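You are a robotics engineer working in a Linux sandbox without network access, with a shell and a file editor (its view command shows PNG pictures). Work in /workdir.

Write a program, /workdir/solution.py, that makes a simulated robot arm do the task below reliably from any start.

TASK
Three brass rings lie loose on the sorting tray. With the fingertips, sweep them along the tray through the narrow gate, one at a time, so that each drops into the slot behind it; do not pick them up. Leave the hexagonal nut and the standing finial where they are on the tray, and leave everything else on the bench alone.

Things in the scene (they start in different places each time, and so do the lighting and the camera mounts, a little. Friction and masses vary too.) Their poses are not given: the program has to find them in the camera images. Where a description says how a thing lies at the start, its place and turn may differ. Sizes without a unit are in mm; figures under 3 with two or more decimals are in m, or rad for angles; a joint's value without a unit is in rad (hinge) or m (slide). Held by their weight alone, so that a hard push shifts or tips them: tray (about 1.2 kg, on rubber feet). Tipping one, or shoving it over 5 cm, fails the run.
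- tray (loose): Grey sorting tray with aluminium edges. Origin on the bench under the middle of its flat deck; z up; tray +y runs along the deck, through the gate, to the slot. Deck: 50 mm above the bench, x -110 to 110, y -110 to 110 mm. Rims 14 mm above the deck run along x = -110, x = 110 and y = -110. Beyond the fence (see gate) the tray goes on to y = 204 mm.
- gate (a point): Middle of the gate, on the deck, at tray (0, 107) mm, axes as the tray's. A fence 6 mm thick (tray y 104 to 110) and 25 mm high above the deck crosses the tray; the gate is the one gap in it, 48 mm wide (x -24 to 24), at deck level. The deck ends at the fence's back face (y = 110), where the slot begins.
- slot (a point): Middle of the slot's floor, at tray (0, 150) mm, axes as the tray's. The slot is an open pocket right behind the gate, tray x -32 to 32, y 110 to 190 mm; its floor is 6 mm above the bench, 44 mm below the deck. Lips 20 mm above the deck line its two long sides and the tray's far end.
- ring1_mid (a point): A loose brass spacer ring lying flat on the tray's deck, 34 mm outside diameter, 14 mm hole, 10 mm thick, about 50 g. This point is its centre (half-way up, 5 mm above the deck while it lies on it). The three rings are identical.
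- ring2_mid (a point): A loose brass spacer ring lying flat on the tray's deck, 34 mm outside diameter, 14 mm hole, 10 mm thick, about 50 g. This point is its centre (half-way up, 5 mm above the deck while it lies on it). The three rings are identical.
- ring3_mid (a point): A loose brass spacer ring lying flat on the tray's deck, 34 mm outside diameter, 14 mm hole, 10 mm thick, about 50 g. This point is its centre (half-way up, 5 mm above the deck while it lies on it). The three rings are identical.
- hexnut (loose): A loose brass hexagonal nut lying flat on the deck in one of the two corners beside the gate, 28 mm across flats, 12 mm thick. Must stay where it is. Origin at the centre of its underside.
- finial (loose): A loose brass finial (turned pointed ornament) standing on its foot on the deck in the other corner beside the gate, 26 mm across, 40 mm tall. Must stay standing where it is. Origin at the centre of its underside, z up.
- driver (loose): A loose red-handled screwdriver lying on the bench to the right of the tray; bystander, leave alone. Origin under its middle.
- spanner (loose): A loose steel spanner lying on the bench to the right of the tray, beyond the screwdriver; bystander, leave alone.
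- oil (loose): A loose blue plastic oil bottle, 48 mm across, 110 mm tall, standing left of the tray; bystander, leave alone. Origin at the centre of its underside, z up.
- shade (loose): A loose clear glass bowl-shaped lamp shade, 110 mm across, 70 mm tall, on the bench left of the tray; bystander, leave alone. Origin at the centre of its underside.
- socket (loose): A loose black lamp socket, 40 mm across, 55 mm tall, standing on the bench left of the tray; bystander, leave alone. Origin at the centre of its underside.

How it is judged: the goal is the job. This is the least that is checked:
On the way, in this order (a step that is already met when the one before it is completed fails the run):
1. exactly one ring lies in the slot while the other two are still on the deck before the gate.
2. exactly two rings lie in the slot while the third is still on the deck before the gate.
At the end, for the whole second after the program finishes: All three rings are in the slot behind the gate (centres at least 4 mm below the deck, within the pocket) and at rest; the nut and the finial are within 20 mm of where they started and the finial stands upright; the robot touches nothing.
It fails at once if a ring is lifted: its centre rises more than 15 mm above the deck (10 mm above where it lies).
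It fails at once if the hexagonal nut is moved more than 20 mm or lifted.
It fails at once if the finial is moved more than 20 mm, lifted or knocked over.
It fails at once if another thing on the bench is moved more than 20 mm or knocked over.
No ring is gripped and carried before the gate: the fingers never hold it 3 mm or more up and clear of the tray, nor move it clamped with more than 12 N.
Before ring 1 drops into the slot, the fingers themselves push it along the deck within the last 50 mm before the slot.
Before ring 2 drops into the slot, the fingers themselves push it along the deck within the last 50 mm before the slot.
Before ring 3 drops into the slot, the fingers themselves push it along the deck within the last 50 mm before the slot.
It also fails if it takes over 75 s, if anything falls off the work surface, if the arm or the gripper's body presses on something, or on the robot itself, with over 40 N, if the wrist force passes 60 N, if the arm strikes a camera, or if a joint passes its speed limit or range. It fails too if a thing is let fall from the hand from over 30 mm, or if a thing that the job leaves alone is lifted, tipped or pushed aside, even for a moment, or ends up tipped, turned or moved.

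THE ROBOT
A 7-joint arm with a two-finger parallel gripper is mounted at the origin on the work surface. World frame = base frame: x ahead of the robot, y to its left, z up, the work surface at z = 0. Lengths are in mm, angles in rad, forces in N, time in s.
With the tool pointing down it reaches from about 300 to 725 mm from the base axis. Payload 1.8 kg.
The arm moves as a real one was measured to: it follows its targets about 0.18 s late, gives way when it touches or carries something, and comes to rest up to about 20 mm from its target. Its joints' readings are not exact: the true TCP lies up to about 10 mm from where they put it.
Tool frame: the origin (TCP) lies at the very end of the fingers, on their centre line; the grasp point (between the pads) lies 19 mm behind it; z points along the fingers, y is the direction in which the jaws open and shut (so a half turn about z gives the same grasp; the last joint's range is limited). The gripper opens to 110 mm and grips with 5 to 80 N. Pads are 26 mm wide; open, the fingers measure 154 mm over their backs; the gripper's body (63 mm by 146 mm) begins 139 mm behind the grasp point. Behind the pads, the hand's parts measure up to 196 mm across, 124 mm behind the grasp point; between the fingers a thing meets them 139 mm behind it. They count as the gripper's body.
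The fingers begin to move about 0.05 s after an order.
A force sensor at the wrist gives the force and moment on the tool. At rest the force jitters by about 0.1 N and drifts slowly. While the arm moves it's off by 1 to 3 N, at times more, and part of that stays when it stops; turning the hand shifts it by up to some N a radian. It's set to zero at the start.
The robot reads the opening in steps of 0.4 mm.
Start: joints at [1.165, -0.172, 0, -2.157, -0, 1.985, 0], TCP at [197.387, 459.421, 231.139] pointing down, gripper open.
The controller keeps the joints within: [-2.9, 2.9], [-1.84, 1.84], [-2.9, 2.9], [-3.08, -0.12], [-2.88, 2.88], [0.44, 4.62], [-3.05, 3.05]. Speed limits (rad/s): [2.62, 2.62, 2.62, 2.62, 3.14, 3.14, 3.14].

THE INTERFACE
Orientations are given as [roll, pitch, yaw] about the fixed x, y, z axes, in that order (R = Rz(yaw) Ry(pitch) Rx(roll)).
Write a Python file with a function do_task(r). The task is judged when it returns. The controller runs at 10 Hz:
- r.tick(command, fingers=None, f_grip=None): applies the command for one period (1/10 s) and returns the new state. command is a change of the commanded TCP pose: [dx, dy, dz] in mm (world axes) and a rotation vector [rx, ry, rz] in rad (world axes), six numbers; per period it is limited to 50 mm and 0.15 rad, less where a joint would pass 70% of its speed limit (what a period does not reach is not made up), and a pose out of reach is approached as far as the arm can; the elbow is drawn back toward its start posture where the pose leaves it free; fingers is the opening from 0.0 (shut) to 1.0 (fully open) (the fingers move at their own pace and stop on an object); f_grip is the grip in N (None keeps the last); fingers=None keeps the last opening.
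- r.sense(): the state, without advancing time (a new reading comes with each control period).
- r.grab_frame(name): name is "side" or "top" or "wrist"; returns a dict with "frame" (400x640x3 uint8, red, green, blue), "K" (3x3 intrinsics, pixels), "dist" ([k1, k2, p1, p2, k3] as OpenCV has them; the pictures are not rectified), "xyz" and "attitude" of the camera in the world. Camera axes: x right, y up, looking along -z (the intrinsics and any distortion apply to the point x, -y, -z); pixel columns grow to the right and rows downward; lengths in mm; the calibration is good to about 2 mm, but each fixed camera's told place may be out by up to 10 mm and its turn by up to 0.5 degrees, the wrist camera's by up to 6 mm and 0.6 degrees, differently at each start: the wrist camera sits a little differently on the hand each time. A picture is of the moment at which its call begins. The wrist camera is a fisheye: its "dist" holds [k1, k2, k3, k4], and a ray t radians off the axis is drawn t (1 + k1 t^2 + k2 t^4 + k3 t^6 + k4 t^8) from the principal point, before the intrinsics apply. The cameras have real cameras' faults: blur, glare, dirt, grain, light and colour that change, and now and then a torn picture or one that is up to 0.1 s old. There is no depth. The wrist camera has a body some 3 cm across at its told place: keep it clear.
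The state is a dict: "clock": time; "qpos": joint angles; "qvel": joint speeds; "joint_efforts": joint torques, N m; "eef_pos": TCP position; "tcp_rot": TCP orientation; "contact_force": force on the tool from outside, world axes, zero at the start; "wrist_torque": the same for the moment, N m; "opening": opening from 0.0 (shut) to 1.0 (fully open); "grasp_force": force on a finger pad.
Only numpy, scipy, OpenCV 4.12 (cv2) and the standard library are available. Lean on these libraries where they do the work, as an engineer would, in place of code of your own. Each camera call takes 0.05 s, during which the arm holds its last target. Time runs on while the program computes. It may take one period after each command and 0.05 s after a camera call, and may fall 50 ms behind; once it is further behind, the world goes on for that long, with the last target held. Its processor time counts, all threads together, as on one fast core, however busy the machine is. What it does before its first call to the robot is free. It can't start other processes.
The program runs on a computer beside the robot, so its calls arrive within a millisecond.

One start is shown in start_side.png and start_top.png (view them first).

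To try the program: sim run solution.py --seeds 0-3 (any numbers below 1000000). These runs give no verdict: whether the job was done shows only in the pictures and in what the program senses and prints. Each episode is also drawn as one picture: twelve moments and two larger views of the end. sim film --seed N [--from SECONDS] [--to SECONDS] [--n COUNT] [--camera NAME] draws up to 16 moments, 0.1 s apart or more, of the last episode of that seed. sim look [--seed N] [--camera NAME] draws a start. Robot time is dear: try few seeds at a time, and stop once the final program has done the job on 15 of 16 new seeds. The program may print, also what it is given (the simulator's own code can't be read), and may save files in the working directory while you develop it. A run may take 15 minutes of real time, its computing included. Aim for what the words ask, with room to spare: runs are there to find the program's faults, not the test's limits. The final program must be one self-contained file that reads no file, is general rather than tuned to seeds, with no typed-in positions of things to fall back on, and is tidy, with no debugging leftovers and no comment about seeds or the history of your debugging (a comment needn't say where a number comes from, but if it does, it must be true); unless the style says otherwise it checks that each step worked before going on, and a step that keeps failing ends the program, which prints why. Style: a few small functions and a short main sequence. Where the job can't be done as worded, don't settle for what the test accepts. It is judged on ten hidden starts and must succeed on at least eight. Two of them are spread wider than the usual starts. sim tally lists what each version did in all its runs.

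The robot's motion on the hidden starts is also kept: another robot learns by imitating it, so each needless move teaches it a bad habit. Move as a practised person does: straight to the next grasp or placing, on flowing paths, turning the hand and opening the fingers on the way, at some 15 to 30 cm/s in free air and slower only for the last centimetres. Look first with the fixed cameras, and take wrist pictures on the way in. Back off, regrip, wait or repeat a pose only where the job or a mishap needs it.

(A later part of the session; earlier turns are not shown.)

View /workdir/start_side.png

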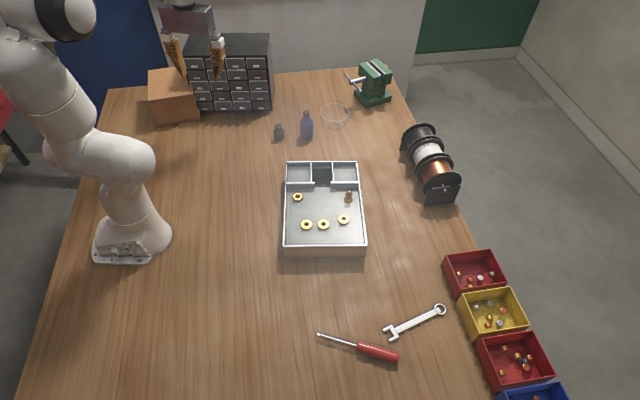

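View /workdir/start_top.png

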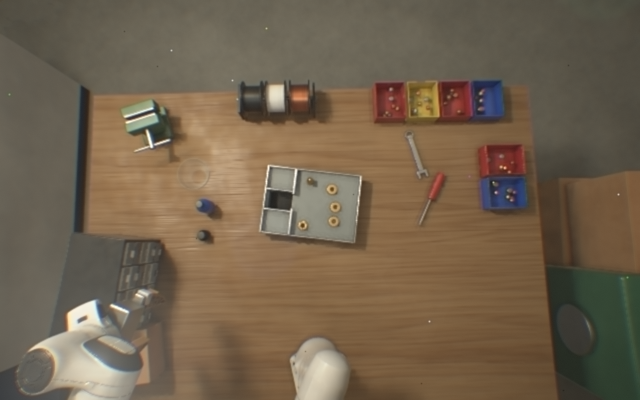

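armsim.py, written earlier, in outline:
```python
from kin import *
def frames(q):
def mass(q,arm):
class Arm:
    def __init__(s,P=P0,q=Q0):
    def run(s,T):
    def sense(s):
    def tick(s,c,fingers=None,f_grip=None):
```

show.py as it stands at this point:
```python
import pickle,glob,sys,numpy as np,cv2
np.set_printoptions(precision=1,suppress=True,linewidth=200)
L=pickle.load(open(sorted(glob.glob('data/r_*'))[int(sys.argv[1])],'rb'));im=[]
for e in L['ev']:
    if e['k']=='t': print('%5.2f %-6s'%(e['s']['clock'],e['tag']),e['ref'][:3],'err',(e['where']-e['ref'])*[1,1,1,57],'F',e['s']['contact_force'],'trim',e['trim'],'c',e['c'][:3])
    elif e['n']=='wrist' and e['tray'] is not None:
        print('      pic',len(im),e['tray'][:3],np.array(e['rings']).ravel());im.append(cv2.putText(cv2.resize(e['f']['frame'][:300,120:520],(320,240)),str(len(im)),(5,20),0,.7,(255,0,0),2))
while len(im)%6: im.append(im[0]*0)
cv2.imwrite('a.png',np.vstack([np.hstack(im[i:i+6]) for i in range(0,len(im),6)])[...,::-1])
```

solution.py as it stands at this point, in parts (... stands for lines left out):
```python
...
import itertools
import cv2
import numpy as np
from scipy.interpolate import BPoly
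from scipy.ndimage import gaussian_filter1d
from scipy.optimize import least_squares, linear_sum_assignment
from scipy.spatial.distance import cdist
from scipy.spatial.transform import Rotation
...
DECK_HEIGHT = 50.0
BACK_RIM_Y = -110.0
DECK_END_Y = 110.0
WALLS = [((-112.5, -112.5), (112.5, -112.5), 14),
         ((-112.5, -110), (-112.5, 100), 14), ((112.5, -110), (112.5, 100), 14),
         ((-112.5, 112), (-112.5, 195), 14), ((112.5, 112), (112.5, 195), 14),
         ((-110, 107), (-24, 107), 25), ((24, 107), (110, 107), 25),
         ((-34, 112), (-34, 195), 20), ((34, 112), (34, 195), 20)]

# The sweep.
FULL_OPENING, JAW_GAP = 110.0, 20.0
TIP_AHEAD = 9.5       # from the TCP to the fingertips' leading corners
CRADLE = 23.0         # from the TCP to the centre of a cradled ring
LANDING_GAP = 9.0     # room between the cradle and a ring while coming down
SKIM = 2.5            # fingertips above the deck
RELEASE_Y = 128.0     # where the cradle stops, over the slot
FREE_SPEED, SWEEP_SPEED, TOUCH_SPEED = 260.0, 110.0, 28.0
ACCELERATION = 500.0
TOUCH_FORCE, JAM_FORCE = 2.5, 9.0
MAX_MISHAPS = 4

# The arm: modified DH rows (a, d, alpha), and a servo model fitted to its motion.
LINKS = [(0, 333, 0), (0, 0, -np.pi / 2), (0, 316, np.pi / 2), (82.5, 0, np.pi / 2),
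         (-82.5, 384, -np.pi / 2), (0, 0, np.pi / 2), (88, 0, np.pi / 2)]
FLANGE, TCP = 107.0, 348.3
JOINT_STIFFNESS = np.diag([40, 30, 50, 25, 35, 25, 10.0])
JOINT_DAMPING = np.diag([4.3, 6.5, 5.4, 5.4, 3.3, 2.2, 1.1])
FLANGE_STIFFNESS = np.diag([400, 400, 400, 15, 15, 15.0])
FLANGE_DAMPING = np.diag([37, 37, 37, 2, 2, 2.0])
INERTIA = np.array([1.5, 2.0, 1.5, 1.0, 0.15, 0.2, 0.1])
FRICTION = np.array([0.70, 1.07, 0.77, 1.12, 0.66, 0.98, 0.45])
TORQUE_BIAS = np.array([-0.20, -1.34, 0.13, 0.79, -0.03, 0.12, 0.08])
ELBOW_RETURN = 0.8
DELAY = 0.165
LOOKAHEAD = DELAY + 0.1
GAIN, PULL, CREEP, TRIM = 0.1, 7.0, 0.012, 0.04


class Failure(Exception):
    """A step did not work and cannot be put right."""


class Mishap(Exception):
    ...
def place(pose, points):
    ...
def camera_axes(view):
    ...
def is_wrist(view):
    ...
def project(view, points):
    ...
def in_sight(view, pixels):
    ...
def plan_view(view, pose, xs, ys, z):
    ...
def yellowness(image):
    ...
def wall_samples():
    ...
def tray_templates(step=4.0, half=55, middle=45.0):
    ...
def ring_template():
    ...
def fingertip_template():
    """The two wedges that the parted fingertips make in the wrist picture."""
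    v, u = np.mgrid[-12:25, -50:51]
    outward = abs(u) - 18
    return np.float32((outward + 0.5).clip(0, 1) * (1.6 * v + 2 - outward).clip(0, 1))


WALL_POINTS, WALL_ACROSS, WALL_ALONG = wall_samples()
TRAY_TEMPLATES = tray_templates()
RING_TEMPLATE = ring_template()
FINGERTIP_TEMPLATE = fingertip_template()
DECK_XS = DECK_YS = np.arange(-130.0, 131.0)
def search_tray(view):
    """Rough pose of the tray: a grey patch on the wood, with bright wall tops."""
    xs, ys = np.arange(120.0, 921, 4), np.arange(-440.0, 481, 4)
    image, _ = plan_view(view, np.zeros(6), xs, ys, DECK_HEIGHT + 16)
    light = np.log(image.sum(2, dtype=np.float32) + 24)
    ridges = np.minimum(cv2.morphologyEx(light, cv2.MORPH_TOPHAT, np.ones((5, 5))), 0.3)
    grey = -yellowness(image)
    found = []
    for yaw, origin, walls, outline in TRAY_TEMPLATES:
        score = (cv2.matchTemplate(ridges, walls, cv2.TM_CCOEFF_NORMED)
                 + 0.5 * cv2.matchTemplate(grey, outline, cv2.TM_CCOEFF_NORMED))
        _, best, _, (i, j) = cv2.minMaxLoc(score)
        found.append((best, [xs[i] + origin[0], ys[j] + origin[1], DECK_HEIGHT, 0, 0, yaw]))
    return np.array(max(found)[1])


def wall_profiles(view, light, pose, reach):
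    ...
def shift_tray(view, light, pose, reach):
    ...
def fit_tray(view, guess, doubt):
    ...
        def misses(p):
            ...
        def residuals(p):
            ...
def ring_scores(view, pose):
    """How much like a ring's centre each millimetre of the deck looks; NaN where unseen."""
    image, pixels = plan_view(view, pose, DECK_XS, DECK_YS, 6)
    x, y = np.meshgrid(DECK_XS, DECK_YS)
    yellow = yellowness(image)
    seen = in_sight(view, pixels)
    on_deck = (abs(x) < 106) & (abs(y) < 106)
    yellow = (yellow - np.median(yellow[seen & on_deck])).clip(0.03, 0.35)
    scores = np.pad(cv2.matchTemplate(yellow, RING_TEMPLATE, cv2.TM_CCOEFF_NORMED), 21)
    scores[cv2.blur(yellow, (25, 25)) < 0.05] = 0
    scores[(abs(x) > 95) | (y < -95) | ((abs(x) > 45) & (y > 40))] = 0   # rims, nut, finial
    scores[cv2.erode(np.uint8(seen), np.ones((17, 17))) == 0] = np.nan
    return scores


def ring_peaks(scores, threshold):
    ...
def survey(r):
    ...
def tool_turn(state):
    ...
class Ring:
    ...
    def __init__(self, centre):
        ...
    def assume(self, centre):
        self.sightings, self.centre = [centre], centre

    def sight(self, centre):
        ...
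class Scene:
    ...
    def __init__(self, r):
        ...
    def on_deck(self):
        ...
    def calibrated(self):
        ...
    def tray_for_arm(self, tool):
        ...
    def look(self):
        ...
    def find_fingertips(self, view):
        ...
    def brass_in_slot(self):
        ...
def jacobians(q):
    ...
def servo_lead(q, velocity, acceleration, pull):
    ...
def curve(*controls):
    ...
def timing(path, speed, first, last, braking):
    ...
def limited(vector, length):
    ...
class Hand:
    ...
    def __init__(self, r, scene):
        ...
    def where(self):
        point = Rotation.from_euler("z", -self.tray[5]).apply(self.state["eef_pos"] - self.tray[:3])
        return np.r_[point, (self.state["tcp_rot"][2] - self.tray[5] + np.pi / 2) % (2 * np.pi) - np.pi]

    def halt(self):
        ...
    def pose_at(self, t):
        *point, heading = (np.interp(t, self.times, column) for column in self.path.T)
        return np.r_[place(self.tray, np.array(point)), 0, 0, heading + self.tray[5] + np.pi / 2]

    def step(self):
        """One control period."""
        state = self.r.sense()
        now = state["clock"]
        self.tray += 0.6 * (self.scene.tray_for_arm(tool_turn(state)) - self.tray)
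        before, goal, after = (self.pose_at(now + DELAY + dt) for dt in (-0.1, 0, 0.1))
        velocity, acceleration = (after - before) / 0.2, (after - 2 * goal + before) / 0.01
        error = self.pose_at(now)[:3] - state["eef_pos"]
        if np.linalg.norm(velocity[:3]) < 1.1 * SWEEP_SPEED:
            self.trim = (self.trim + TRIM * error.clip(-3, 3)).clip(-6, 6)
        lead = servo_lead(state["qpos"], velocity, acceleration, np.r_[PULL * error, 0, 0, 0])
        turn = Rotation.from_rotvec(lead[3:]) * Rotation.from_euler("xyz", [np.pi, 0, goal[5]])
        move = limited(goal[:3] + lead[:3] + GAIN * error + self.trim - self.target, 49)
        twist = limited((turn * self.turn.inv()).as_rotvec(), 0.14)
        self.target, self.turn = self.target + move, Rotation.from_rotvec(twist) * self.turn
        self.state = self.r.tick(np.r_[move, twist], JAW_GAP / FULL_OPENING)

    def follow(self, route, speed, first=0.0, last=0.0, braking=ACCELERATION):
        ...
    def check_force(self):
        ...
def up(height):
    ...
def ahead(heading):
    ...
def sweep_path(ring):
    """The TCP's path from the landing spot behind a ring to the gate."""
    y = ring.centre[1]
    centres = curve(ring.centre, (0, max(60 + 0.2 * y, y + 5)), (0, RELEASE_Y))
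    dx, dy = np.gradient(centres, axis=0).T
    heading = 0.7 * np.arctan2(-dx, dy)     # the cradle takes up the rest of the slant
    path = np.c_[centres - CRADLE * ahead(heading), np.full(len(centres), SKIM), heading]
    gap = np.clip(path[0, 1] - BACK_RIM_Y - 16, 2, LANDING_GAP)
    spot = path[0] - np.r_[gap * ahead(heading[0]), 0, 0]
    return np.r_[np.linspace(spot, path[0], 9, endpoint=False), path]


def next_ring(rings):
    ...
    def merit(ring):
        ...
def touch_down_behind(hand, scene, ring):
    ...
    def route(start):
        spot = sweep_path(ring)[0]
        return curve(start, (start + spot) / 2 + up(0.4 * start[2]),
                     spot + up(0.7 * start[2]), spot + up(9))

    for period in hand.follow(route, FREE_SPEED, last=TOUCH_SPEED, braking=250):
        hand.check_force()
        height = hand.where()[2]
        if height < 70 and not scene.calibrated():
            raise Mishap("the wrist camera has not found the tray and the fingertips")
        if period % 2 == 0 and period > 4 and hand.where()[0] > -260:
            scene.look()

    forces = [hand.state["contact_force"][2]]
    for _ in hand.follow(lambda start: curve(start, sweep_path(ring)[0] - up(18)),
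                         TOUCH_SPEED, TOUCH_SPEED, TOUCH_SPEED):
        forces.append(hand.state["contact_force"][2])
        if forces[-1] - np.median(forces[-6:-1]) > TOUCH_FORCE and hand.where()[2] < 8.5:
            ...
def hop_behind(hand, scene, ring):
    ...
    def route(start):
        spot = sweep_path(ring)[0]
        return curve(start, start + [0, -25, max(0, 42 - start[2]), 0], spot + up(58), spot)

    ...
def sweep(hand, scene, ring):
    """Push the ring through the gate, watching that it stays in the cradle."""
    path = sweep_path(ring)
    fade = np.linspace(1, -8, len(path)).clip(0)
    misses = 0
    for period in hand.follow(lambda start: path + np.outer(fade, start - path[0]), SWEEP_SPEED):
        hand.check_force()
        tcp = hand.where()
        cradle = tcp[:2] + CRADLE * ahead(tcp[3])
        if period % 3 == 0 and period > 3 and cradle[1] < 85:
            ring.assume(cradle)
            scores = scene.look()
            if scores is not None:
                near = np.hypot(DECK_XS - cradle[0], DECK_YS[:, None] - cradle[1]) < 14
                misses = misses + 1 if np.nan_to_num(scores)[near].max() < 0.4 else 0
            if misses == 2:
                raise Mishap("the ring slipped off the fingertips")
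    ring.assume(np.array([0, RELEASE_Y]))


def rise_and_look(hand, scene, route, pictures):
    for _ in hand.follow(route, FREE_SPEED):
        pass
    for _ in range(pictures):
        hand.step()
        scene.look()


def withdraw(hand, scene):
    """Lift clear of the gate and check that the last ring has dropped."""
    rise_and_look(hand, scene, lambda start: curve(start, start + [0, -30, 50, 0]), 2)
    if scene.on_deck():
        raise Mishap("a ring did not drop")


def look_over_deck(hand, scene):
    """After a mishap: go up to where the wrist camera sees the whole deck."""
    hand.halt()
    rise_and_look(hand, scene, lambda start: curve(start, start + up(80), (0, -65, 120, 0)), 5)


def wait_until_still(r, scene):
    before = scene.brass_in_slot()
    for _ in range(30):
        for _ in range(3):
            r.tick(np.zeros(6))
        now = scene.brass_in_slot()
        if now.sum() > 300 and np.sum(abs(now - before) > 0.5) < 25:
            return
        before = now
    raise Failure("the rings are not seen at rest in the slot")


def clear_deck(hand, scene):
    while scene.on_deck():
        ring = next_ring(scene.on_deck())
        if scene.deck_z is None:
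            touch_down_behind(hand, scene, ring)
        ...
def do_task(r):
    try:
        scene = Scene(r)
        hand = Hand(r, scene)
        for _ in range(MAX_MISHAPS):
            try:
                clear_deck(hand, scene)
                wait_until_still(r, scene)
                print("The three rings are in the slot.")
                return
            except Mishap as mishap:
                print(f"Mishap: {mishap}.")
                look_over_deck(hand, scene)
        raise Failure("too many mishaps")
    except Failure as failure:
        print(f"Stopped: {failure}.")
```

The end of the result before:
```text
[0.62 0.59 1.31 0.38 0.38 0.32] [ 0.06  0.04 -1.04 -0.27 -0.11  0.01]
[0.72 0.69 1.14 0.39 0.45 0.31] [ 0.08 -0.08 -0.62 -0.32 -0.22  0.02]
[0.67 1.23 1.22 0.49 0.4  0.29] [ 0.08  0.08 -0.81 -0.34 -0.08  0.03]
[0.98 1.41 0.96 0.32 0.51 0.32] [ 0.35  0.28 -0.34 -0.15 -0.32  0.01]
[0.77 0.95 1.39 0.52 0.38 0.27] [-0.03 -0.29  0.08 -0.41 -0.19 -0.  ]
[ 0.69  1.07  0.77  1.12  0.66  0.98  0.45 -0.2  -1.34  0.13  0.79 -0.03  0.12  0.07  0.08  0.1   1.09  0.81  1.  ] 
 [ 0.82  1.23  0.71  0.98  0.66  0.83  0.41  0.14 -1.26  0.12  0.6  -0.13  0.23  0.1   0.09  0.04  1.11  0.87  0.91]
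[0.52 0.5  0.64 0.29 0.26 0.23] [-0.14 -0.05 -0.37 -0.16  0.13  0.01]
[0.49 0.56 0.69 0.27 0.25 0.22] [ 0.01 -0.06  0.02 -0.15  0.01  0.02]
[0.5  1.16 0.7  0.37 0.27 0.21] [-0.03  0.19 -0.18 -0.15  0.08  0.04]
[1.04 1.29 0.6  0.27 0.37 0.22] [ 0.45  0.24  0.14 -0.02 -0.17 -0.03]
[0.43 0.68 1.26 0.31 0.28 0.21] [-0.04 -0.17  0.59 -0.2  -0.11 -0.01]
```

```bash
cd /workdir; python3 - <<'E'
s=open('solution.py').read()
s=s.replace("110.0, 20.0","110.0, 15.0").replace("TIP_AHEAD = 9.5 ","TIP_AHEAD = 13.0").replace("CRADLE = 23.0","CRADLE = 26.5").replace("RELEASE_Y = 128.0","RELEASE_Y = 119.0").replace("LANDING_GAP = 9.0","LANDING_GAP = 8.0")
s=s.replace("outward = abs(u) - 18","outward = abs(u) - 0.9 * JAW_GAP")
s=s.replace("heading = 0.7 *","heading = 0.8 *").replace("BACK_RIM_Y - 16","BACK_RIM_Y - TIP_AHEAD - 5")
s=s.replace("""        state = self.r.sense()
        now = state["clock"]
        self.tray +=""","""        state, now = self.state, self.r.sense()["clock"]
        self.tray +=""").replace('self.pose_at(now)[:3] - state','self.pose_at(state["clock"])[:3] - state')
s=s.replace("""        return np.r_[place(self.tray, np.array(point)), 0, 0, heading + self.tray[5] + np.pi / 2]""","""        yaw = min(heading + self.tray[5] + np.pi / 2, MAX_YAW)
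        return np.r_[place(self.tray, np.array(point)), 0, 0, yaw]""")
s=s.replace("ELBOW_RETURN = 0.8","MAX_YAW = 2.7         # keeps the last joint within its range\nELBOW_RETURN = 0.85")
s=s.replace("[0.70, 1.07, 0.77, 1.12, 0.66, 0.98, 0.45]","[0.82, 1.23, 0.71, 0.98, 0.66, 0.83, 0.41]").replace("[-0.20, -1.34, 0.13, 0.79, -0.03, 0.12, 0.08]","[0.14, -1.26, 0.12, 0.60, -0.13, 0.23, 0.10]")
s=s.replace("start + [0, -25, max(0, 42 - start[2]), 0]","start + [0, -45, max(0, 38 - start[2]), 0]")
open('solution.py','w').write(s)
E
cat > tune4.py <<'E'
import solution as S
from armsim import *
from multiprocessing import Pool
from scipy.optimize import least_squares
PA=np.load('P2.npy');PB=np.load('P.npy')
I0=S.INERTIA.copy();D0=S.JOINT_DAMPING.copy();F0=S.FLANGE_DAMPING.copy();FR=S.FRICTION.copy()
def trial(P,tray):
    a=Arm(P);tr=[]
    class Sc:
        deck_z=50
        def tray_for_arm(s,t): return np.array([tray[0],tray[1],50,0,0,tray[2]],float)
        def look(s): a.run(.05)
        def on_deck(s): return []
    sc=Sc();h=S.Hand(a,sc);st=h.step
    def step(): st();ref=np.array([np.interp(a.t,h.times,c) for c in h.path.T]);tr.append(np.r_[(h.where()-ref)[:3],ref[:3]])
    h.step=step;up=S.up
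    for k,c in enumerate([(5,-35),(-60,-25),(65,-45)]):
        ring=S.Ring(np.array(c,float));l=S.sweep_path(ring)[0]
        if k==0:
            for p in h.follow(lambda s:S.curve(s,(s+l)/2+up(72),l+up(126),l+up(9)),S.FREE_SPEED,last=28,braking=250):
                if p%2==0 and p>10: sc.look()
            for p in h.follow(lambda s:S.curve(s,l),28,28):pass
        else: S.hop_behind(h,sc,ring)
        S.sweep(h,sc,ring)
    S.withdraw(h,sc)
    return np.array(tr)
def ev(g):
    S.DELAY=g[0];S.LOOKAHEAD=g[0]+.1;S.GAIN=g[1];S.PULL=g[2];S.CREEP=abs(g[3]);S.TRIM=g[4];S.JOINT_DAMPING=D0*g[5];S.FLANGE_DAMPING=F0*g[6];S.INERTIA=g[7:14]
    o=np.vstack([trial(P,t) for P,t in ((PA,(500,60,-.2)),(PB,(630,-100,.3)),(PA,(560,-80,.4)),(PB,(450,-50,-.45)))])
    low=o[:,5]<12;gate=(o[:,4]>80)&(o[:,5]<25)
    c=np.mean(o[:,:3]**2)*.15+np.mean(o[low,:3]**2*[1.5,.5,2])+np.mean(o[gate,0]**2)
    return c,np.r_[np.sqrt((o[:,:3]**2).mean(0)),abs(o[low,:3]).max(0),abs(o[gate,:2]).max(0)]
if __name__=='__main__':
    np.set_printoptions(precision=3,suppress=True,linewidth=200);rng=np.random.default_rng(0);pool=Pool(4)
    m=np.r_[S.DELAY,.1,7,.012,.04,1,1,I0];sg=np.r_[.012,.06,2,.004,.01,.12,.15,I0*.25];print(ev(m))
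    for it in range(22):
        X=m+sg*rng.normal(size=(24,len(m)));X[:,4]=X[:,4].clip(.03,None);X[:,3]=X[:,3].clip(.01,None);X[:,2]=X[:,2].clip(0,9);c=np.array([r[0] for r in pool.map(ev,X)]);E=X[np.argsort(c)[:6]];m=E.mean(0);sg=.8*sg+.2*E.std(0)*1.15
        if it%3==0:print(m,ev(m),flush=True)
E
OMP_NUM_THREADS=1 python3 tune4.py
```

```text
(np.float64(8.296182640015648), array([2.843, 3.27 , 2.142, 7.555, 4.557, 3.989, 4.081, 4.557]))
[0.172 0.122 7.391 0.012 0.04  1.009 1.026 1.61  1.567 1.676 0.759 0.129 0.182 0.102] (np.float64(4.708258320653827), array([2.222, 2.39 , 1.826, 5.481, 3.466, 3.227, 2.939, 3.514]))
[0.18  0.154 6.505 0.013 0.04  0.981 1.047 1.525 1.117 1.914 0.281 0.126 0.159 0.114] (np.float64(2.8505598656986635), array([1.871, 1.84 , 1.834, 4.324, 3.107, 4.616, 1.6  , 2.911]))
[0.197 0.134 7.727 0.012 0.039 1.015 0.876 1.954 1.069 1.747 0.348 0.127 0.064 0.105] (np.float64(2.4963221471500017), array([1.61 , 1.796, 1.517, 3.577, 2.613, 3.95 , 1.505, 1.803]))
[0.201 0.211 7.298 0.011 0.037 0.965 0.834 1.982 0.805 2.093 0.455 0.14  0.013 0.144] (np.float64(2.3036802502282043), array([1.581, 1.722, 1.511, 3.334, 2.674, 3.898, 1.531, 2.28 ]))
[0.2   0.272 7.43  0.011 0.036 0.979 0.765 2.256 1.041 2.06  0.401 0.13  0.033 0.116] (np.float64(2.214670756463092), array([1.515, 1.821, 1.528, 3.309, 2.891, 3.547, 1.555, 2.332]))
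[0.201 0.274 7.086 0.012 0.036 0.98  0.762 2.033 0.917 2.08  0.353 0.131 0.03  0.086] (np.float64(2.1571129153687982), array([1.49 , 1.755, 1.552, 3.631, 2.568, 3.846, 1.367, 2.075]))
[0.203 0.241 6.905 0.011 0.033 0.97  0.781 2.074 0.926 2.041 0.331 0.137 0.021 0.043] (np.float64(2.142233257247661), array([1.518, 1.728, 1.49 , 2.565, 2.463, 3.832, 1.306, 2.032]))
[0.205 0.318 7.221 0.01  0.031 0.901 0.781 2.178 0.945 1.979 0.339 0.13  0.053 0.068] (np.float64(2.0616600802264893), array([1.585, 1.672, 1.476, 2.599, 2.268, 3.94 , 1.275, 2.216]))
```

```bash
cd /workdir; python3 - <<'E'
s=open('solution.py').read()
s=s.replace("DELAY = 0.165","DELAY = 0.2").replace("0.1, 7.0, 0.012, 0.04","0.22, 7.0, 0.011, 0.036").replace("[1.5, 2.0, 1.5, 1.0, 0.15, 0.2, 0.1]","[2.0, 1.0, 2.0, 0.4, 0.13, 0.05, 0.1]").replace("[4.3, 6.5, 5.4, 5.4, 3.3, 2.2, 1.1]","[4.2, 6.3, 5.2, 5.2, 3.2, 2.1, 1.1]").replace("[37, 37, 37, 2, 2, 2.0]","[30, 30, 30, 1.6, 1.6, 1.6]")
open('solution.py','w').write(s)
E
cat solution.py wrap.py > dev.py; sim run dev.py --seeds 2,5,6,8 | grep -v drawn; sim tally | tail -2; python3 stats.py 4
```

View /workdir/a.png

```text
seed 2: ran (14.53 s, 0.18 s of it while the program computed)
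  peaks (forces smoothed over 0.04 s; joint_speed as a share of its limit): {'wrist_N': 10.77, 'joint_speed': 0.39}
  printed:
    The three rings are in the slot.
    mount [-1.8  2.   0. ] deck-vis 1.8155380355329243 tray [ 540.7 -131.3   52.2   -0.    -1.   -20.3]
    data/r_1799218137200.pkl
seed 5: ran (15.31 s, 0.26 s of it while the program computed)
  peaks (forces smoothed over 0.04 s; joint_speed as a share of its limit): {'wrist_N': 7.84, 'joint_speed': 0.37}
  printed:
    The three rings are in the slot.
    mount [7.5 1.9 0. ] deck-vis 3.8946761848810425 tray [ 562.2 -131.4   50.9   -0.5   -0.3   18.2]
    data/r_1799218145205.pkl
seed 6: ran (15.07 s, 0.27 s of it while the program computed)
  peaks (forces smoothed over 0.04 s; joint_speed as a share of its limit): {'wrist_N': 11.77, 'joint_speed': 0.4}
  printed:
    The three rings are in the slot.
    mount [-0.   2.5  0. ] deck-vis -4.4809009806675135 tray [494.1 -18.   57.9  -0.6  -0.4  20.4]
    data/r_1799218146392.pkl
seed 8: ran (14.62 s, 0.27 s of it while the program computed)
  peaks (forces smoothed over 0.04 s; joint_speed as a share of its limit): {'wrist_N': 8.85, 'joint_speed': 0.33}
  printed:
    The three rings are in the slot.
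    mount [-0.  -0.8  0. ] deck-vis -0.17536254606625334 tray [582.1  84.6  54.9  -0.3  -0.9  11.5]
    data/r_1799218140552.pkl
4 run
version 6, dev.py: 4 runs, on seeds 2,5-6,8; peak wrist force 12 N, highest fall 16 mm, largest shift of a thing to be left alone 0 mm
The program as it stands hasn't run.
137200.pkl z 0.7..3.5 gate x -2.0..0.5 ymax 93 ymin -64 Fxy 3.5 Fz 10.5 nz>2.5: 3 cradle [ 1.3 -1.2] score 0.72 tttttttssshhhsssh.hsssww rings0 [ 54 -26  -5 -32 -53 -25] d 3.0
      brass [1426, 1425] [19]
140552.pkl z 0.3..3.1 gate x -1.5..0.7 ymax 93 ymin -75 Fxy 3.5 Fz 8.1 nz>2.5: 1 cradle [ 0.3 -2.4] score 0.81 ttttt.ttttssshhhssshhhssssww rings0 [ 48 -41 -47 -34  -8 -36] d 2.0
      brass [1561, 1545] [0]
145205.pkl z 0.5..3.1 gate x -1.5..1.4 ymax 92 ymin -74 Fxy 3.6 Fz 8.2 nz>2.5: 2 cradle [ 0.7 -2.9] score 0.78 ..t.ttt.ttttssshhhhsssh.hhssssww rings0 [ 63 -40 -58 -44  -6 -40] d 1.5
      brass [1428, 1436] [1]
146392.pkl z 1.1..3.5 gate x -1.4..0.2 ymax 91 ymin -73 Fxy 4.3 Fz 14.1 nz>2.5: 3 cradle [ 0.5 -0.6] score 0.78 ..ttttttttssshhhhssshh.hsssww rings0 [-61 -39  63 -26  -4 -37] d 1.0
      brass [1131, 1046] [12]
```

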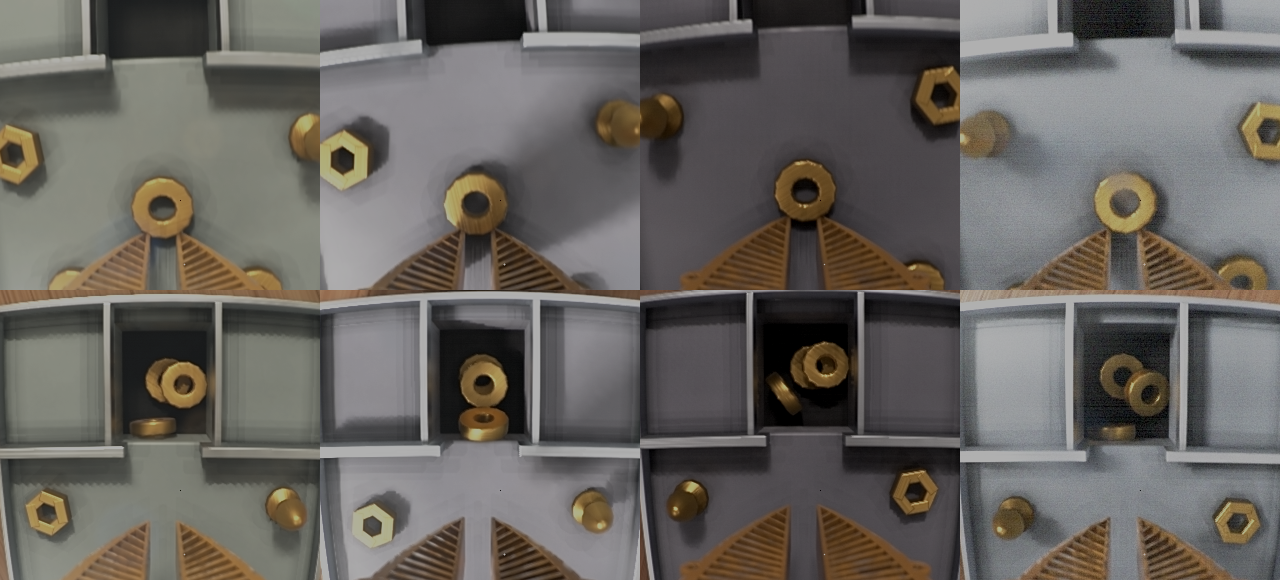

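```bash
cd /workdir; rm pics/part*; sim film --seed 2 --from 13.2 --to 14.5 --n 4 --camera wrist; sim film --seed 5 --from 14.0 --to 15.3 --n 4 --camera wrist; sim film --seed 6 --from 13.75 --to 15.05 --n 4 --camera wrist; python3 -c "
import cv2,glob,numpy as np
R=[]
for f in sorted(glob.glob('pics/part*')):
    i=cv2.imread(f);T=[i[y:y+450,x:x+600][90:230,230:370] for y in (0,450) for x in (0,600)]
    R.append(np.hstack([cv2.resize(t,None,fx=2,fy=2,interpolation=2) for t in T]+[cv2.resize(np.uint8(np.clip(128+2*(b.astype(int)-a),0,255)),None,fx=2,fy=2) for a,b in zip(T,T[1:])]))
cv2.imwrite('b.png',np.vstack(R))"; python3 show.py -1 | sed -n '28,75p'; python3 show.py -1 | tail -22
```

View /workdir/b.png

```text
picture: /workdir/pics/part_0_2.png
picture: /workdir/pics/part_1_5.png
picture: /workdir/pics/part_2_6.png
      pic 7 [493.8 -20.3  58.6] [-61. -39.  63. -26.  -4. -37.]
 2.92 touch  [-16.9  12.4 100.5] err [-2.5  5.   3.1 -0. ] F [-0.6 -1.1 -1.2] trim [-0. -0. -0.] c [ 17.7 -31.7 -20.2]
 3.02 touch  [-13.7 -10.8  89.3] err [-1.4  8.9  4.8 -0. ] F [-1.   0.7  0.6] trim [-0. -0. -0.] c [  9.4 -18.5 -15.8]
      pic 8 [495.  -21.2  58.1] [-61.  -39.   63.  -25.5  -4.  -37. ]
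 3.17 touch  [ -9.3 -42.6  67.8] err [-0.2  8.1  6.6 -0.2] F [ 0.3 -0.4  0.5] trim [-0. -0. -0.] c [  5.6 -14.2 -21.6]
 3.27 touch  [ -7.2 -57.4  52. ] err [-0.2  7.3  7.5 -0.4] F [-0.3 -0.8  1. ] trim [-0. -0. -0.] c [  0.8  -1.7 -12. ]
      pic 9 [495.7 -21.9  57.3] [-61. -39.  63. -25.  -4. -37.]
 3.42 touch  [ -6.3 -68.2  31.7] err [-1.4  2.5  4.3 -0.1] F [-0.5 -0.3  0.3] trim [ 0.1 -0.1 -0.1] c [ -4.3  -0.4 -16.5]
 3.52 touch  [ -6.  -70.5  22.5] err [-2.4  1.5  1.3 -0.1] F [ 0.2 -0.9 -1.3] trim [ 0.2 -0.2 -0.2] c [ 2.6 -0.9 -2.4]
 3.62 touch  [ -5.9 -71.3  15.8] err [-2.1  1.2 -1.3 -0.1] F [-0.5 -0.3 -0.2] trim [ 0.3 -0.2 -0.3] c [ 3.4 -1.7 -0.9]
 3.72 touch  [ -5.9 -71.5  11.5] err [-2.   1.  -2.9 -0.1] F [-0.7  0.2 -0.7] trim [ 0.4 -0.2 -0.2] c [ 0.5 -0.5 -2.7]
 3.82 touch  [ -5.9 -71.5   8.7] err [-1.5  0.8 -3.  -0. ] F [-0.4 -0.1 -0.1] trim [ 0.4 -0.2 -0.1] c [-3.2 -1.  -1.5]
 3.92 touch  [ -5.9 -71.5   5.9] err [-1.5  0.8 -1.5 -0. ] F [-0.3  0.3 -0.1] trim [ 0.5 -0.2 -0. ] c [ 0.2 -2.  -2.6]
 4.02 touch  [ -5.9 -71.5   3.1] err [-1.8  0.7  0.2 -0.1] F [-0.5 -0.  -0.1] trim [ 0.6 -0.2  0.1] c [ 2.9  2.5 -4.1]
 4.12 touch  [ -5.9 -71.5   0.3] err [-0.9 -0.   1.5 -0.1] F [-0.6 -0.1  0.2] trim [ 0.6 -0.2  0. ] c [ 0.5  0.9 -3.4]
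 4.22 touch  [ -5.9 -71.5  -2.5] err [ 0.5 -0.9  2.  -0.1] F [-0.3  0.1  0.4] trim [ 0.7 -0.2 -0. ] c [-4.4  1.8 -4.9]
 4.32 touch  [ -5.9 -71.5  -5.3] err [ 1.1 -1.   2.2 -0.1] F [-4.2 -0.8 14.1] trim [ 0.6 -0.2 -0.1] c [-2.4  0.6 -3.6]
 4.42 sweep  [ -4.8 -72.5   0. ] err [ 0.  -0.2  0.3 -0.1] F [-4.   0.5  9.6] trim [ 0.6 -0.2 -0.1] c [-9.3  5.9 19.5]
 4.52 sweep  [ -4.8 -72.5   0. ] err [-0.3  0.3  1.3 -0.1] F [-0.1 -1.3  0.2] trim [ 0.6 -0.2 -0.1] c [-2.   7.3  1.9]
 4.62 sweep  [ -5.  -69.    0.9] err [-1.3  1.1  1.6 -0.2] F [-0.2 -0.9  0.2] trim [ 0.6 -0.2 -0.1] c [-1.8  8.  -1.9]
 4.72 sweep  [ -5.4 -60.8   2.5] err [-1.4  1.6  0.7 -0.2] F [-0.5 -0.3  0.4] trim [ 0.7 -0.2 -0.2] c [-3.4  9.3 -0.1]
 4.82 sweep  [ -4.8 -49.8   2.5] err [-1.4  1.4  0.8 -0.2] F [ 0.  -0.1  0.4] trim [ 0.8 -0.2 -0.2] c [-3.1 10.1  0.1]
 4.92 sweep  [ -4.3 -38.8   2.5] err [-1.   1.8  0.6 -0.1] F [ 0.1  0.1 -0. ] trim [ 0.8 -0.3 -0.3] c [-3.2 10.2 -0.1]
      pic 10 [495.8 -21.3  56.6] [-62.  -39.   63.  -25.   -4.3 -10.6]
 5.07 sweep  [ -3.5 -22.3   2.5] err [-1.   1.5  0.4 -0.2] F [-0.2 -0.   0.3] trim [ 0.9 -0.3 -0.3] c [-4.6 15.4  0. ]
 5.17 sweep  [ -3.  -11.3   2.5] err [-1.1  0.   0.4 -0.2] F [-0.2 -0.6 -0. ] trim [ 1.  -0.4 -0.3] c [-3.2 10.1 -0. ]
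 5.27 sweep  [-2.5 -0.3  2.5] err [-1.   0.2  0.4 -0.2] F [-0.6 -0.6 -0.6] trim [ 1.  -0.3 -0.3] c [-3.4 10.6 -0.1]
      pic 11 [496.3 -21.2  56.7] [-63.  -39.   63.  -25.   -2.7  26.3]
 5.42 sweep  [-1.9 16.2  2.5] err [-0.6 -0.5  0.5 -0.1] F [-0.2 -0.2 -0.3] trim [ 1.  -0.3 -0.3] c [-5.9 17.1 -0. ]
 5.52 sweep  [-1.5 27.2  2.5] err [-0.7 -1.8  0.5 -0.2] F [ 0.1 -0.5  1. ] trim [ 1.  -0.2 -0.3] c [-3.6 11.  -0.1]
 5.62 sweep  [-1.1 38.1  2.5] err [-0.8 -1.   0.4 -0.2] F [-0.1  0.3  0.8] trim [ 1.  -0.2 -0.4] c [-3.6 12.9 -0.1]
      pic 12 [495.3 -18.9  57.1] [-63.  -39.   63.  -25.   -1.4  63.6]
 5.77 sweep  [-0.7 54.6  2.5] err [-0.4  0.5  0.5 -0.1] F [-1.3  0.3  0.9] trim [ 1.  -0.1 -0.4] c [-5.8 16.6 -0. ]
 5.87 sweep  [-0.4 65.6  2.5] err [-0.4 -0.1  0.6 -0.1] F [-0.3 -0.1  0. ] trim [ 1.  -0.1 -0.4] c [-3.1  8.5 -0.3]
 5.97 sweep  [-0.2 76.6  2.5] err [-0.5  0.2  0.5 -0.1] F [-0.4  0.6  0.4] trim [ 1.  -0.1 -0.4] c [-1.1  2.5 -0.9]
 6.07 hop_b  [-0.1 86.5  2.5] err [-0.7 -0.6  0.4 -0.1] F [-1.3  0.8  0.5] trim [ 1.1 -0.1 -0.4] c [-3.9 -1.1  3.1]
 6.17 hop_b  [-0.  91.6  2.5] err [-0.5 -2.4  0.7 -0. ] F [-0.1  0.9  0.1] trim [ 1.1 -0.1 -0.4] c [ 3.2 -6.4  7.5]
 6.27 hop_b  [-0.1 90.6  4. ] err [-0.6 -2.   0.3 -0.1] F [-0.7  0.8  0.1] trim [ 1.1  0.  -0.5] c [  1.2 -12.3   6.9]
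 6.37 hop_b  [-0.7 84.4  8.2] err [-1.2 -0.  -0.5 -0.2] F [-0.7  1.2 -0.5] trim [ 1.1  0.  -0.5] c [ -0.  -15.5   7.9]
      pic 13 [494.9 -18.   57.5] [-63. -39.  63. -25.   0. 119.]
 6.52 hop_b  [-5.2 66.9 17.9] err [-0.5  0.6 -0.5 -0.3] F [-0.3  1.1 -0.2] trim [ 1.1  0.  -0.5] c [ -9.4 -32.2   9.1]
 6.62 hop_b  [-11.8  49.6  25.1] err [-0.   1.5 -0.3 -0.2] F [-0.4  0.7 -0.9] trim [ 1.1  0.  -0.5] c [ -3.  -23.3   3.6]
 6.72 hop_b  [-21.7  27.9  31.8] err [-0.4 -0.7  1.1 -0.3] F [0.1 1.3 0.8] trim [ 1.1  0.  -0.5] c [ -3.7 -24.7   1. ]
      pic 14 [494.2 -17.5  57.9] [-63. -39.  63. -25.   0. 119.]
 6.87 hop_b  [-39.9  -6.   37.6] err [-0.7 -2.4  3.7  0. ] F [-0.  -1.6  0.7] trim [ 1.1  0.  -0.5] c [  4.9 -32.1  -8.1]
 6.97 hop_b  [-52.8 -28.1  37.6] err [0.8 1.3 4.3 0.3] F [-0.2 -0.2  2.3] trim [ 1.1  0.  -0.5] c [  2.4 -12.6 -15.3]
 7.07 hop_b  [-63.9 -46.2  33.8] err [1.  1.7 3.9 0.3] F [-0.8 -0.1  1.6] trim [ 1.1  0.  -0.5] c [-1.5 -8.3 -8.3]
      pic 15 [495.1 -19.3  57.8] [-63. -39.  63. -25.   0. 119.]
11.92 sweep  [23.6 27.2  2.5] err [-0.1  0.7 -0.2 -0.2] F [ 0.4 -0.7  0.5] trim [ 1.   0.4 -0.4] c [-7.2  8.2 -0.1]
12.02 sweep  [18.6 37.   2.5] err [-0.3  1.3 -0.1 -0.5] F [-0.9 -0.6  0.4] trim [ 1.1  0.3 -0.4] c [-7.3  8.7 -0.2]
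      pic 26 [492.5 -15.6  55.5] [  0.  119.   11.1  63.8   0.  119. ]
12.17 sweep  [11.8 52.   2.5] err [-0.4  2.3 -0.  -0.4] F [-0.3  0.6  0.3] trim [ 1.1  0.3 -0.4] c [-9.7 13.2 -0.2]
12.27 sweep  [ 7.9 62.3  2.5] err [-0.2  1.2  0.1 -0.5] F [-0.6 -0.8  0.3] trim [ 1.1  0.2 -0.4] c [-5.8  9.5 -0.3]
12.37 sweep  [ 4.5 72.8  2.5] err [-0.1  1.   0.1 -0.7] F [ 0.2 -0.7  0.5] trim [ 1.2  0.2 -0.4] c [-2.9  5.5 -1.3]
12.47 withd  [ 1.8 83.2  2.5] err [-0.   0.3 -0.1 -0.2] F [-0.2  0.7 -0. ] trim [ 1.2  0.2 -0.4] c [-2.8  1.   0.6]
12.57 withd  [ 0.4 90.3  2.5] err [-0.6 -0.5  0.   0.6] F [-1.2  1.  -0.2] trim [ 1.2  0.1 -0.4] c [-0.3 -4.7  8.7]
12.67 withd  [ 0.1 92.2  3. ] err [-0.  -1.6  1.   0.5] F [-0.7  0.1 -0.4] trim [ 1.2  0.2 -0.4] c [ 2.1 -6.7  9.2]
12.77 withd  [ 0.1 89.7  7.1] err [-1.  -1.2  0.5  0.3] F [-0.9  0.1 -0.7] trim [ 1.2  0.2 -0.4] c [ 2.1 -6.1 12.6]
12.87 withd  [ 0.1 84.7 15.6] err [-2.  -1.  -0.3  0.2] F [-2.1  0.7 -0.7] trim [ 1.2  0.2 -0.4] c [ 3.8 -5.7 11.8]
12.97 withd  [ 0.1 77.  28.3] err [-1.8 -0.4 -1.3  0.1] F [-0.8 -0.4 -0.3] trim [ 1.2  0.2 -0.4] c [ 3.1 -4.7  7.8]
13.07 withd  [ 0.1 69.7 40.5] err [-0.3 -0.1 -0.7 -0. ] F [ 0.5 -1.1  0.1] trim [ 1.3  0.3 -0.4] c [ 0.9 -3.   4. ]
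13.17 withd  [ 0.1 64.9 48.5] err [ 1.3 -0.5  1.6 -0.1] F [0.6 0.1 0.8] trim [ 1.3  0.3 -0.3] c [-0.7  0.3  0.3]
      pic 27 [493.3 -16.1  56.8] [  0. 119.   0. 119.   0. 119.]
13.32 withd  [ 0.1 62.5 52.5] err [ 2.2  0.2  4.  -0.1] F [-1.  -0.6  0. ] trim [ 1.3  0.2 -0.4] c [ 3.4 -0.6 -7.7]
      pic 28 [493.8 -17.5  57.8] [  0. 119.   0. 119.   0. 119.]
      pic 29 [494.1 -18.   57.9] [  0. 119.   0. 119.   0. 119.]
13.52 wait_  [ 0.1 62.5 52.5] err [ 0.2  0.7  1.8 -0.1] F [-0.4  0.4 -0.4] trim [ 1.3  0.2 -0.4] c [0. 0. 0.]
13.62 wait_  [ 0.1 62.5 52.5] err [-1.   1.   0.5 -0.1] F [-0.5  0.  -0. ] trim [ 1.3  0.2 -0.4] c [0. 0. 0.]
13.72 wait_  [ 0.1 62.5 52.5] err [-1.4  1.1 -0.  -0.1] F [-0.5 -0.2  0.1] trim [ 1.3  0.2 -0.4] c [0. 0. 0.]
      pic 30 [494.1 -18.   57.9] [  0. 119.   0. 119.   0. 119.]
```

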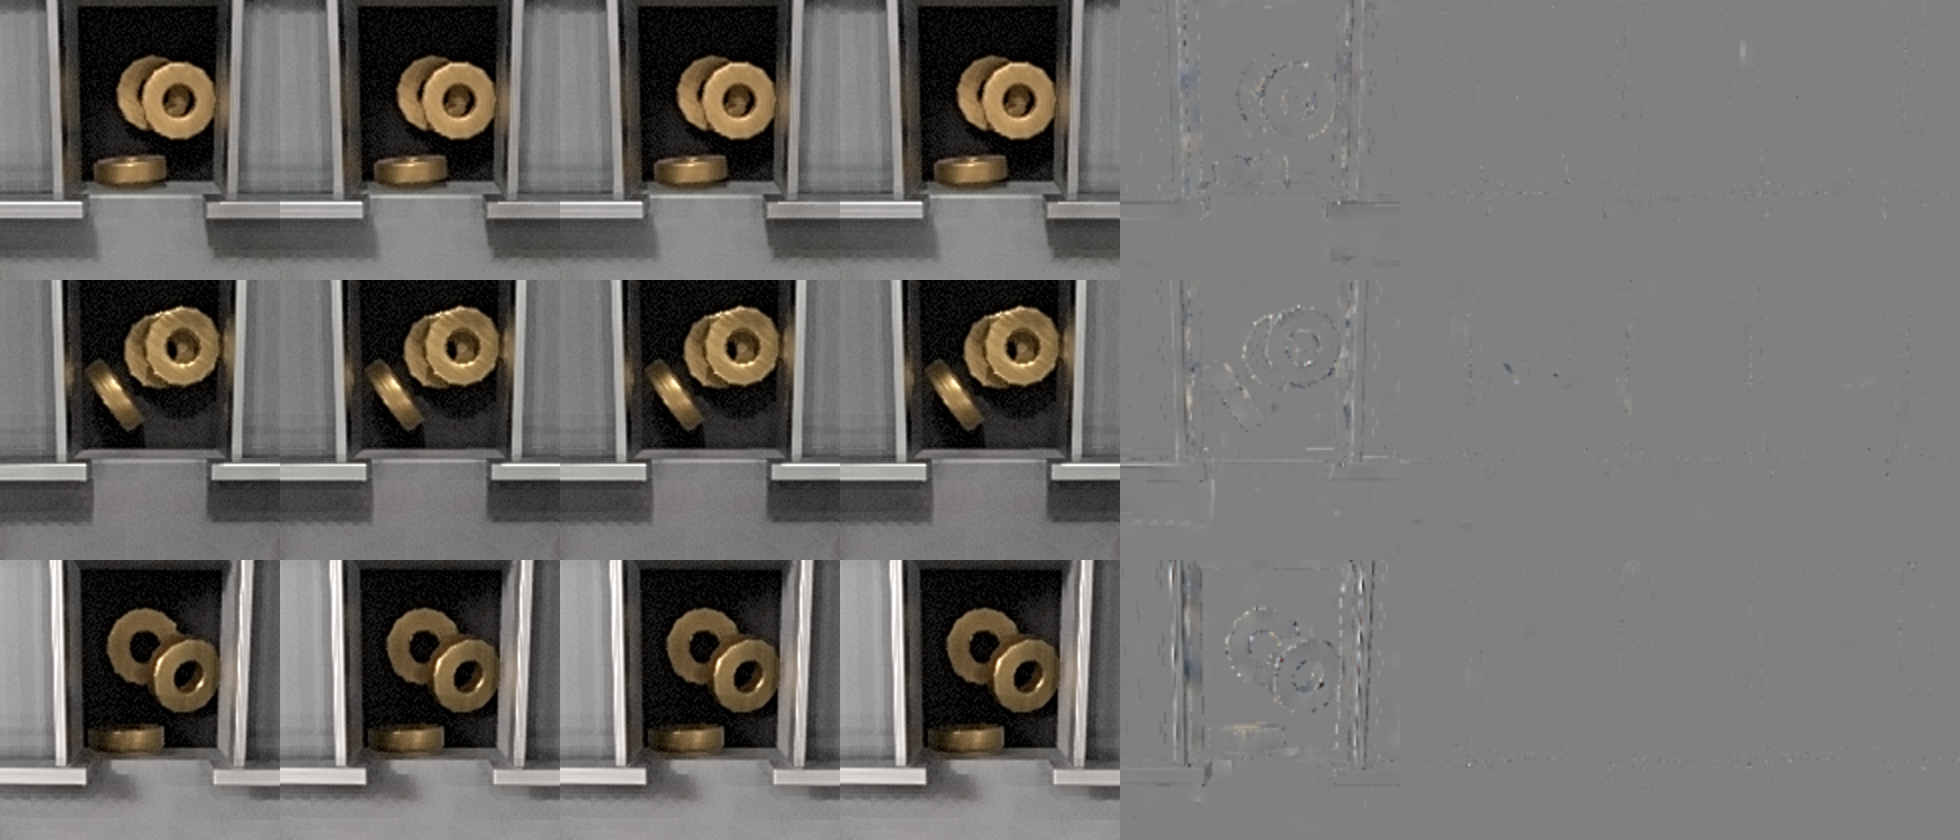

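```bash
cd /workdir; python3 - <<'E'
s=open('solution.py').read()
def rep(a,b):
    global s
    assert s.count(a)==1,a
    s=s.replace(a,b)
rep("CRADLE = 26.5","CRADLE = 25.0")
rep("260.0, 110.0, 28.0","260.0, 110.0, 25.0")
rep("spot + up(9))","spot + up(10))")
rep("hand.where()[2] < 8.5","hand.where()[2] < 11")
rep("self.sightings, self.centre = [centre], centre","self.sightings, self.centre = [centre, centre], centre")
rep("(abs(x) > 95) | (y < -95) | ((abs(x) > 45) & (y > 40))] = 0   # rims, nut, finial","(abs(x) > 95) | (y < -95) | (y > 107)] = 0\n    scores[(abs(x) > 45) & (y > 40)] = 0    # the corners of the nut and the finial")
rep("np.arange(120.0, 921, 4), np.arange(-440.0, 481, 4)","np.arange(140.0, 961, 4), np.arange(-480.0, 521, 4)")
rep("""        height = hand.where()[2]
        if height < 70 and not scene.calibrated():""","""        x, y, z, _ = hand.where()
        if z < 70 and not scene.calibrated():""")
rep("period % 2 == 0 and period > 4 and hand.where()[0] > -260","period % 2 == 0 and np.hypot(x, y) < 380")
rep("start + [0, -45, max(0, 38 - start[2]), 0]","start + [0, -45, 36, 0]")
rep("ring.assume(np.array([0, RELEASE_Y]))","ring.assume(IN_SLOT)")
rep("FREE_SPEED, SWEEP_SPEED, TOUCH_SPEED =","IN_SLOT = np.array([0, RELEASE_Y])\nFREE_SPEED, SWEEP_SPEED, TOUCH_SPEED =")
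rep("""        return np.r_[point, (self.state["tcp_rot"][2] - self.tray[5] + np.pi / 2) % (2 * np.pi) - np.pi]""","""        return np.r_[point, self.state["tcp_rot"][2] - self.tray[5] - np.pi / 2]""")
rep("< 25:\n            return\n","< 40:\n            return\n")
a=s.index("def rise_and_look");b=s.index("def wait_until_still")
s=s[:a]+'''def rise_and_look(hand, scene, route, pictures):
    """Go up and return the ring scores of that many usable wrist pictures."""
    for _ in hand.follow(route, FREE_SPEED):
        pass
    usable = []
    for _ in range(20):
        hand.step()
        scores = scene.look()
        if scores is not None:
            usable.append(np.nan_to_num(scores))
        if len(usable) == pictures:
            return usable
    raise Failure("the wrist camera does not find the tray")


def withdraw(hand, scene):
    """Lift clear of the gate and check that the last ring has dropped."""
    rise_and_look(hand, scene, lambda start: curve(start, start + [0, -30, 50, 0]), 2)
    if scene.on_deck():
        raise Mishap("a ring did not drop")


def start_afresh(hand, scene):
    """After a mishap: find the rings anew from above, and forget the deck's height."""
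    hand.halt()
    scores = rise_and_look(hand, scene,
                           lambda start: curve(start, start + up(80), (0, -50, 135, 0)), 5)
    centres = ring_peaks(np.mean(scores[2:], axis=0), 0.55)
    scene.rings = [Ring(centre) for centre in centres + [IN_SLOT] * (3 - len(centres))]
    scene.deck_z = None


'''+s[b:]
rep("look_over_deck(hand, scene)","start_afresh(hand, scene)")
rep('''def wait_until_still(r, scene):
''','''def wait_until_still(r, scene):
    """Watch the slot until the brass in it has stopped moving."""
''')
open('solution.py','w').write(s)
E
sed -i 's/look_over_deck/start_afresh/' wrap.py
mkdir -p looks; for s in $(seq 100 139); do for c in top side; do sim look --seed $s --camera $c >/dev/null; mv pics/look_$s.png looks/${c}_$s.png; done; done
cat > surv.py <<'E'
from solution import *
import pickle,glob
np.set_printoptions(precision=1,suppress=True,linewidth=200)
_,d=pickle.load(open(glob.glob('data/p0*')[0],'rb'))
for s in range(100,140):
    o=[];sc=[]
    for c in ('top','side'):
        v=dict(d[c],frame=cv2.imread(f'looks/{c}_{s}.png')[...,::-1].copy());g=search_tray(v);p=fit_tray(v,g,6)
        if p is None: o.append('FAIL %s'%g[[0,1,5]]);continue
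        q=ring_scores(v,p);sc.append(q);o.append('%s %s'%(p[[0,1,5]]*[1,1,57],['%.2f'%q[int(y)+130,int(x)+130] for x,y in ring_peaks(q,.2)]))
    print(s,*o,np.array(sorted(map(tuple,ring_peaks(np.mean(sc,0),.45)))).astype(int).ravel() if sc else '')
E
python3 surv.py
```

```text
mv: cannot stat 'pics/look_100.png': No such file or directory
mv: cannot stat 'pics/look_100.png': No such file or directory
mv: cannot stat 'pics/look_101.png': No such file or directory
mv: cannot stat 'pics/look_101.png': No such file or directory
mv: cannot stat 'pics/look_102.png': No such file or directory
mv: cannot stat 'pics/look_102.png': No such file or directory
mv: cannot stat 'pics/look_103.png': No such file or directory
mv: cannot stat 'pics/look_103.png': No such file or directory
mv: cannot stat 'pics/look_104.png': No such file or directory
mv: cannot stat 'pics/look_104.png': No such file or directory
mv: cannot stat 'pics/look_105.png': No such file or directory
mv: cannot stat 'pics/look_105.png': No such file or directory
mv: cannot stat 'pics/look_106.png': No such file or directory
mv: cannot stat 'pics/look_106.png': No such file or directory
mv: cannot stat 'pics/look_107.png': No such file or directory
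mv: cannot stat 'pics/look_107.png': No such file or directory
mv: cannot stat 'pics/look_108.png': No such file or directory
mv: cannot stat 'pics/look_108.png': No such file or directory
mv: cannot stat 'pics/look_109.png': No such file or directory
mv: cannot stat 'pics/look_109.png': No such file or directory
mv: cannot stat 'pics/look_110.png': No such file or directory
mv: cannot stat 'pics/look_110.png': No such file or directory
mv: cannot stat 'pics/look_111.png': No such file or directory
mv: cannot stat 'pics/look_111.png': No such file or directory
mv: cannot stat 'pics/look_112.png': No such file or directory
mv: cannot stat 'pics/look_112.png': No such file or directory
mv: cannot stat 'pics/look_113.png': No such file or directory
mv: cannot stat 'pics/look_113.png': No such file or directory
mv: cannot stat 'pics/look_114.png': No such file or directory
mv: cannot stat 'pics/look_114.png': No such file or directory
mv: cannot stat 'pics/look_115.png': No such file or directory
mv: cannot stat 'pics/look_115.png': No such file or directory
mv: cannot stat 'pics/look_116.png': No such file or directory
mv: cannot stat 'pics/look_116.png': No such file or directory
mv: cannot stat 'pics/look_117.png': No such file or directory
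mv: cannot stat 'pics/look_117.png': No such file or directory
mv: cannot stat 'pics/look_118.png': No such file or directory
mv: cannot stat 'pics/look_118.png': No such file or directory
mv: cannot stat 'pics/look_119.png': No such file or directory
mv: cannot stat 'pics/look_119.png': No such file or directory
mv: cannot stat 'pics/look_120.png': No such file or directory
mv: cannot stat 'pics/look_120.png': No such file or directory
mv: cannot stat 'pics/look_121.png': No such file or directory
mv: cannot stat 'pics/look_121.png': No such file or directory
mv: cannot stat 'pics/look_122.png': No such file or directory
mv: cannot stat 'pics/look_122.png': No such file or directory
mv: cannot stat 'pics/look_123.png': No such file or directory
mv: cannot stat 'pics/look_123.png': No such file or directory
mv: cannot stat 'pics/look_124.png': No such file or directory
mv: cannot stat 'pics/look_124.png': No such file or directory
mv: cannot stat 'pics/look_125.png': No such file or directory
mv: cannot stat 'pics/look_125.png': No such file or directory
mv: cannot stat 'pics/look_126.png': No such file or directory
mv: cannot stat 'pics/look_126.png': No such file or directory
mv: cannot stat 'pics/look_127.png': No such file or directory
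mv: cannot stat 'pics/look_127.png': No such file or directory
mv: cannot stat 'pics/look_128.png': No such file or directory
mv: cannot stat 'pics/look_128.png': No such file or directory
mv: cannot stat 'pics/look_129.png': No such file or directory
mv: cannot stat 'pics/look_129.png': No such file or directory
mv: cannot stat 'pics/look_130.png': No such file or directory
mv: cannot stat 'pics/look_130.png': No such file or directory
mv: cannot stat 'pics/look_131.png': No such file or directory
mv: cannot stat 'pics/look_131.png': No such file or directory
mv: cannot stat 'pics/look_132.png': No such file or directory
mv: cannot stat 'pics/look_132.png': No such file or directory
mv: cannot stat 'pics/look_133.png': No such file or directory
mv: cannot stat 'pics/look_133.png': No such file or directory
mv: cannot stat 'pics/look_134.png': No such file or directory
mv: cannot stat 'pics/look_134.png': No such file or directory
mv: cannot stat 'pics/look_135.png': No such file or directory
mv: cannot stat 'pics/look_135.png': No such file or directory
mv: cannot stat 'pics/look_136.png': No such file or directory
mv: cannot stat 'pics/look_136.png': No such file or directory
mv: cannot stat 'pics/look_137.png': No such file or directory
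mv: cannot stat 'pics/look_137.png': No such file or directory
mv: cannot stat 'pics/look_138.png': No such file or directory
mv: cannot stat 'pics/look_138.png': No such file or directory
mv: cannot stat 'pics/look_139.png': No such file or directory
mv: cannot stat 'pics/look_139.png': No such file or directory
[ WARN:0@0.629] global loadsave.cpp:275 findDecoder imread_('looks/top_100.png'): can't open/read file: check file path/integrity
Traceback (most recent call last):
  File "/workdir/surv.py", line 8, in <module>
    v=dict(d[c],frame=cv2.imread(f'looks/{c}_{s}.png')[...,::-1].copy());g=search_tray(v);p=fit_tray(v,g,6)
                      ~~~~~~~~~~~~~~~~~~~~~~~~~~~~~~~~^^^^^^^^^^
TypeError: 'NoneType' object is not subscriptable
```

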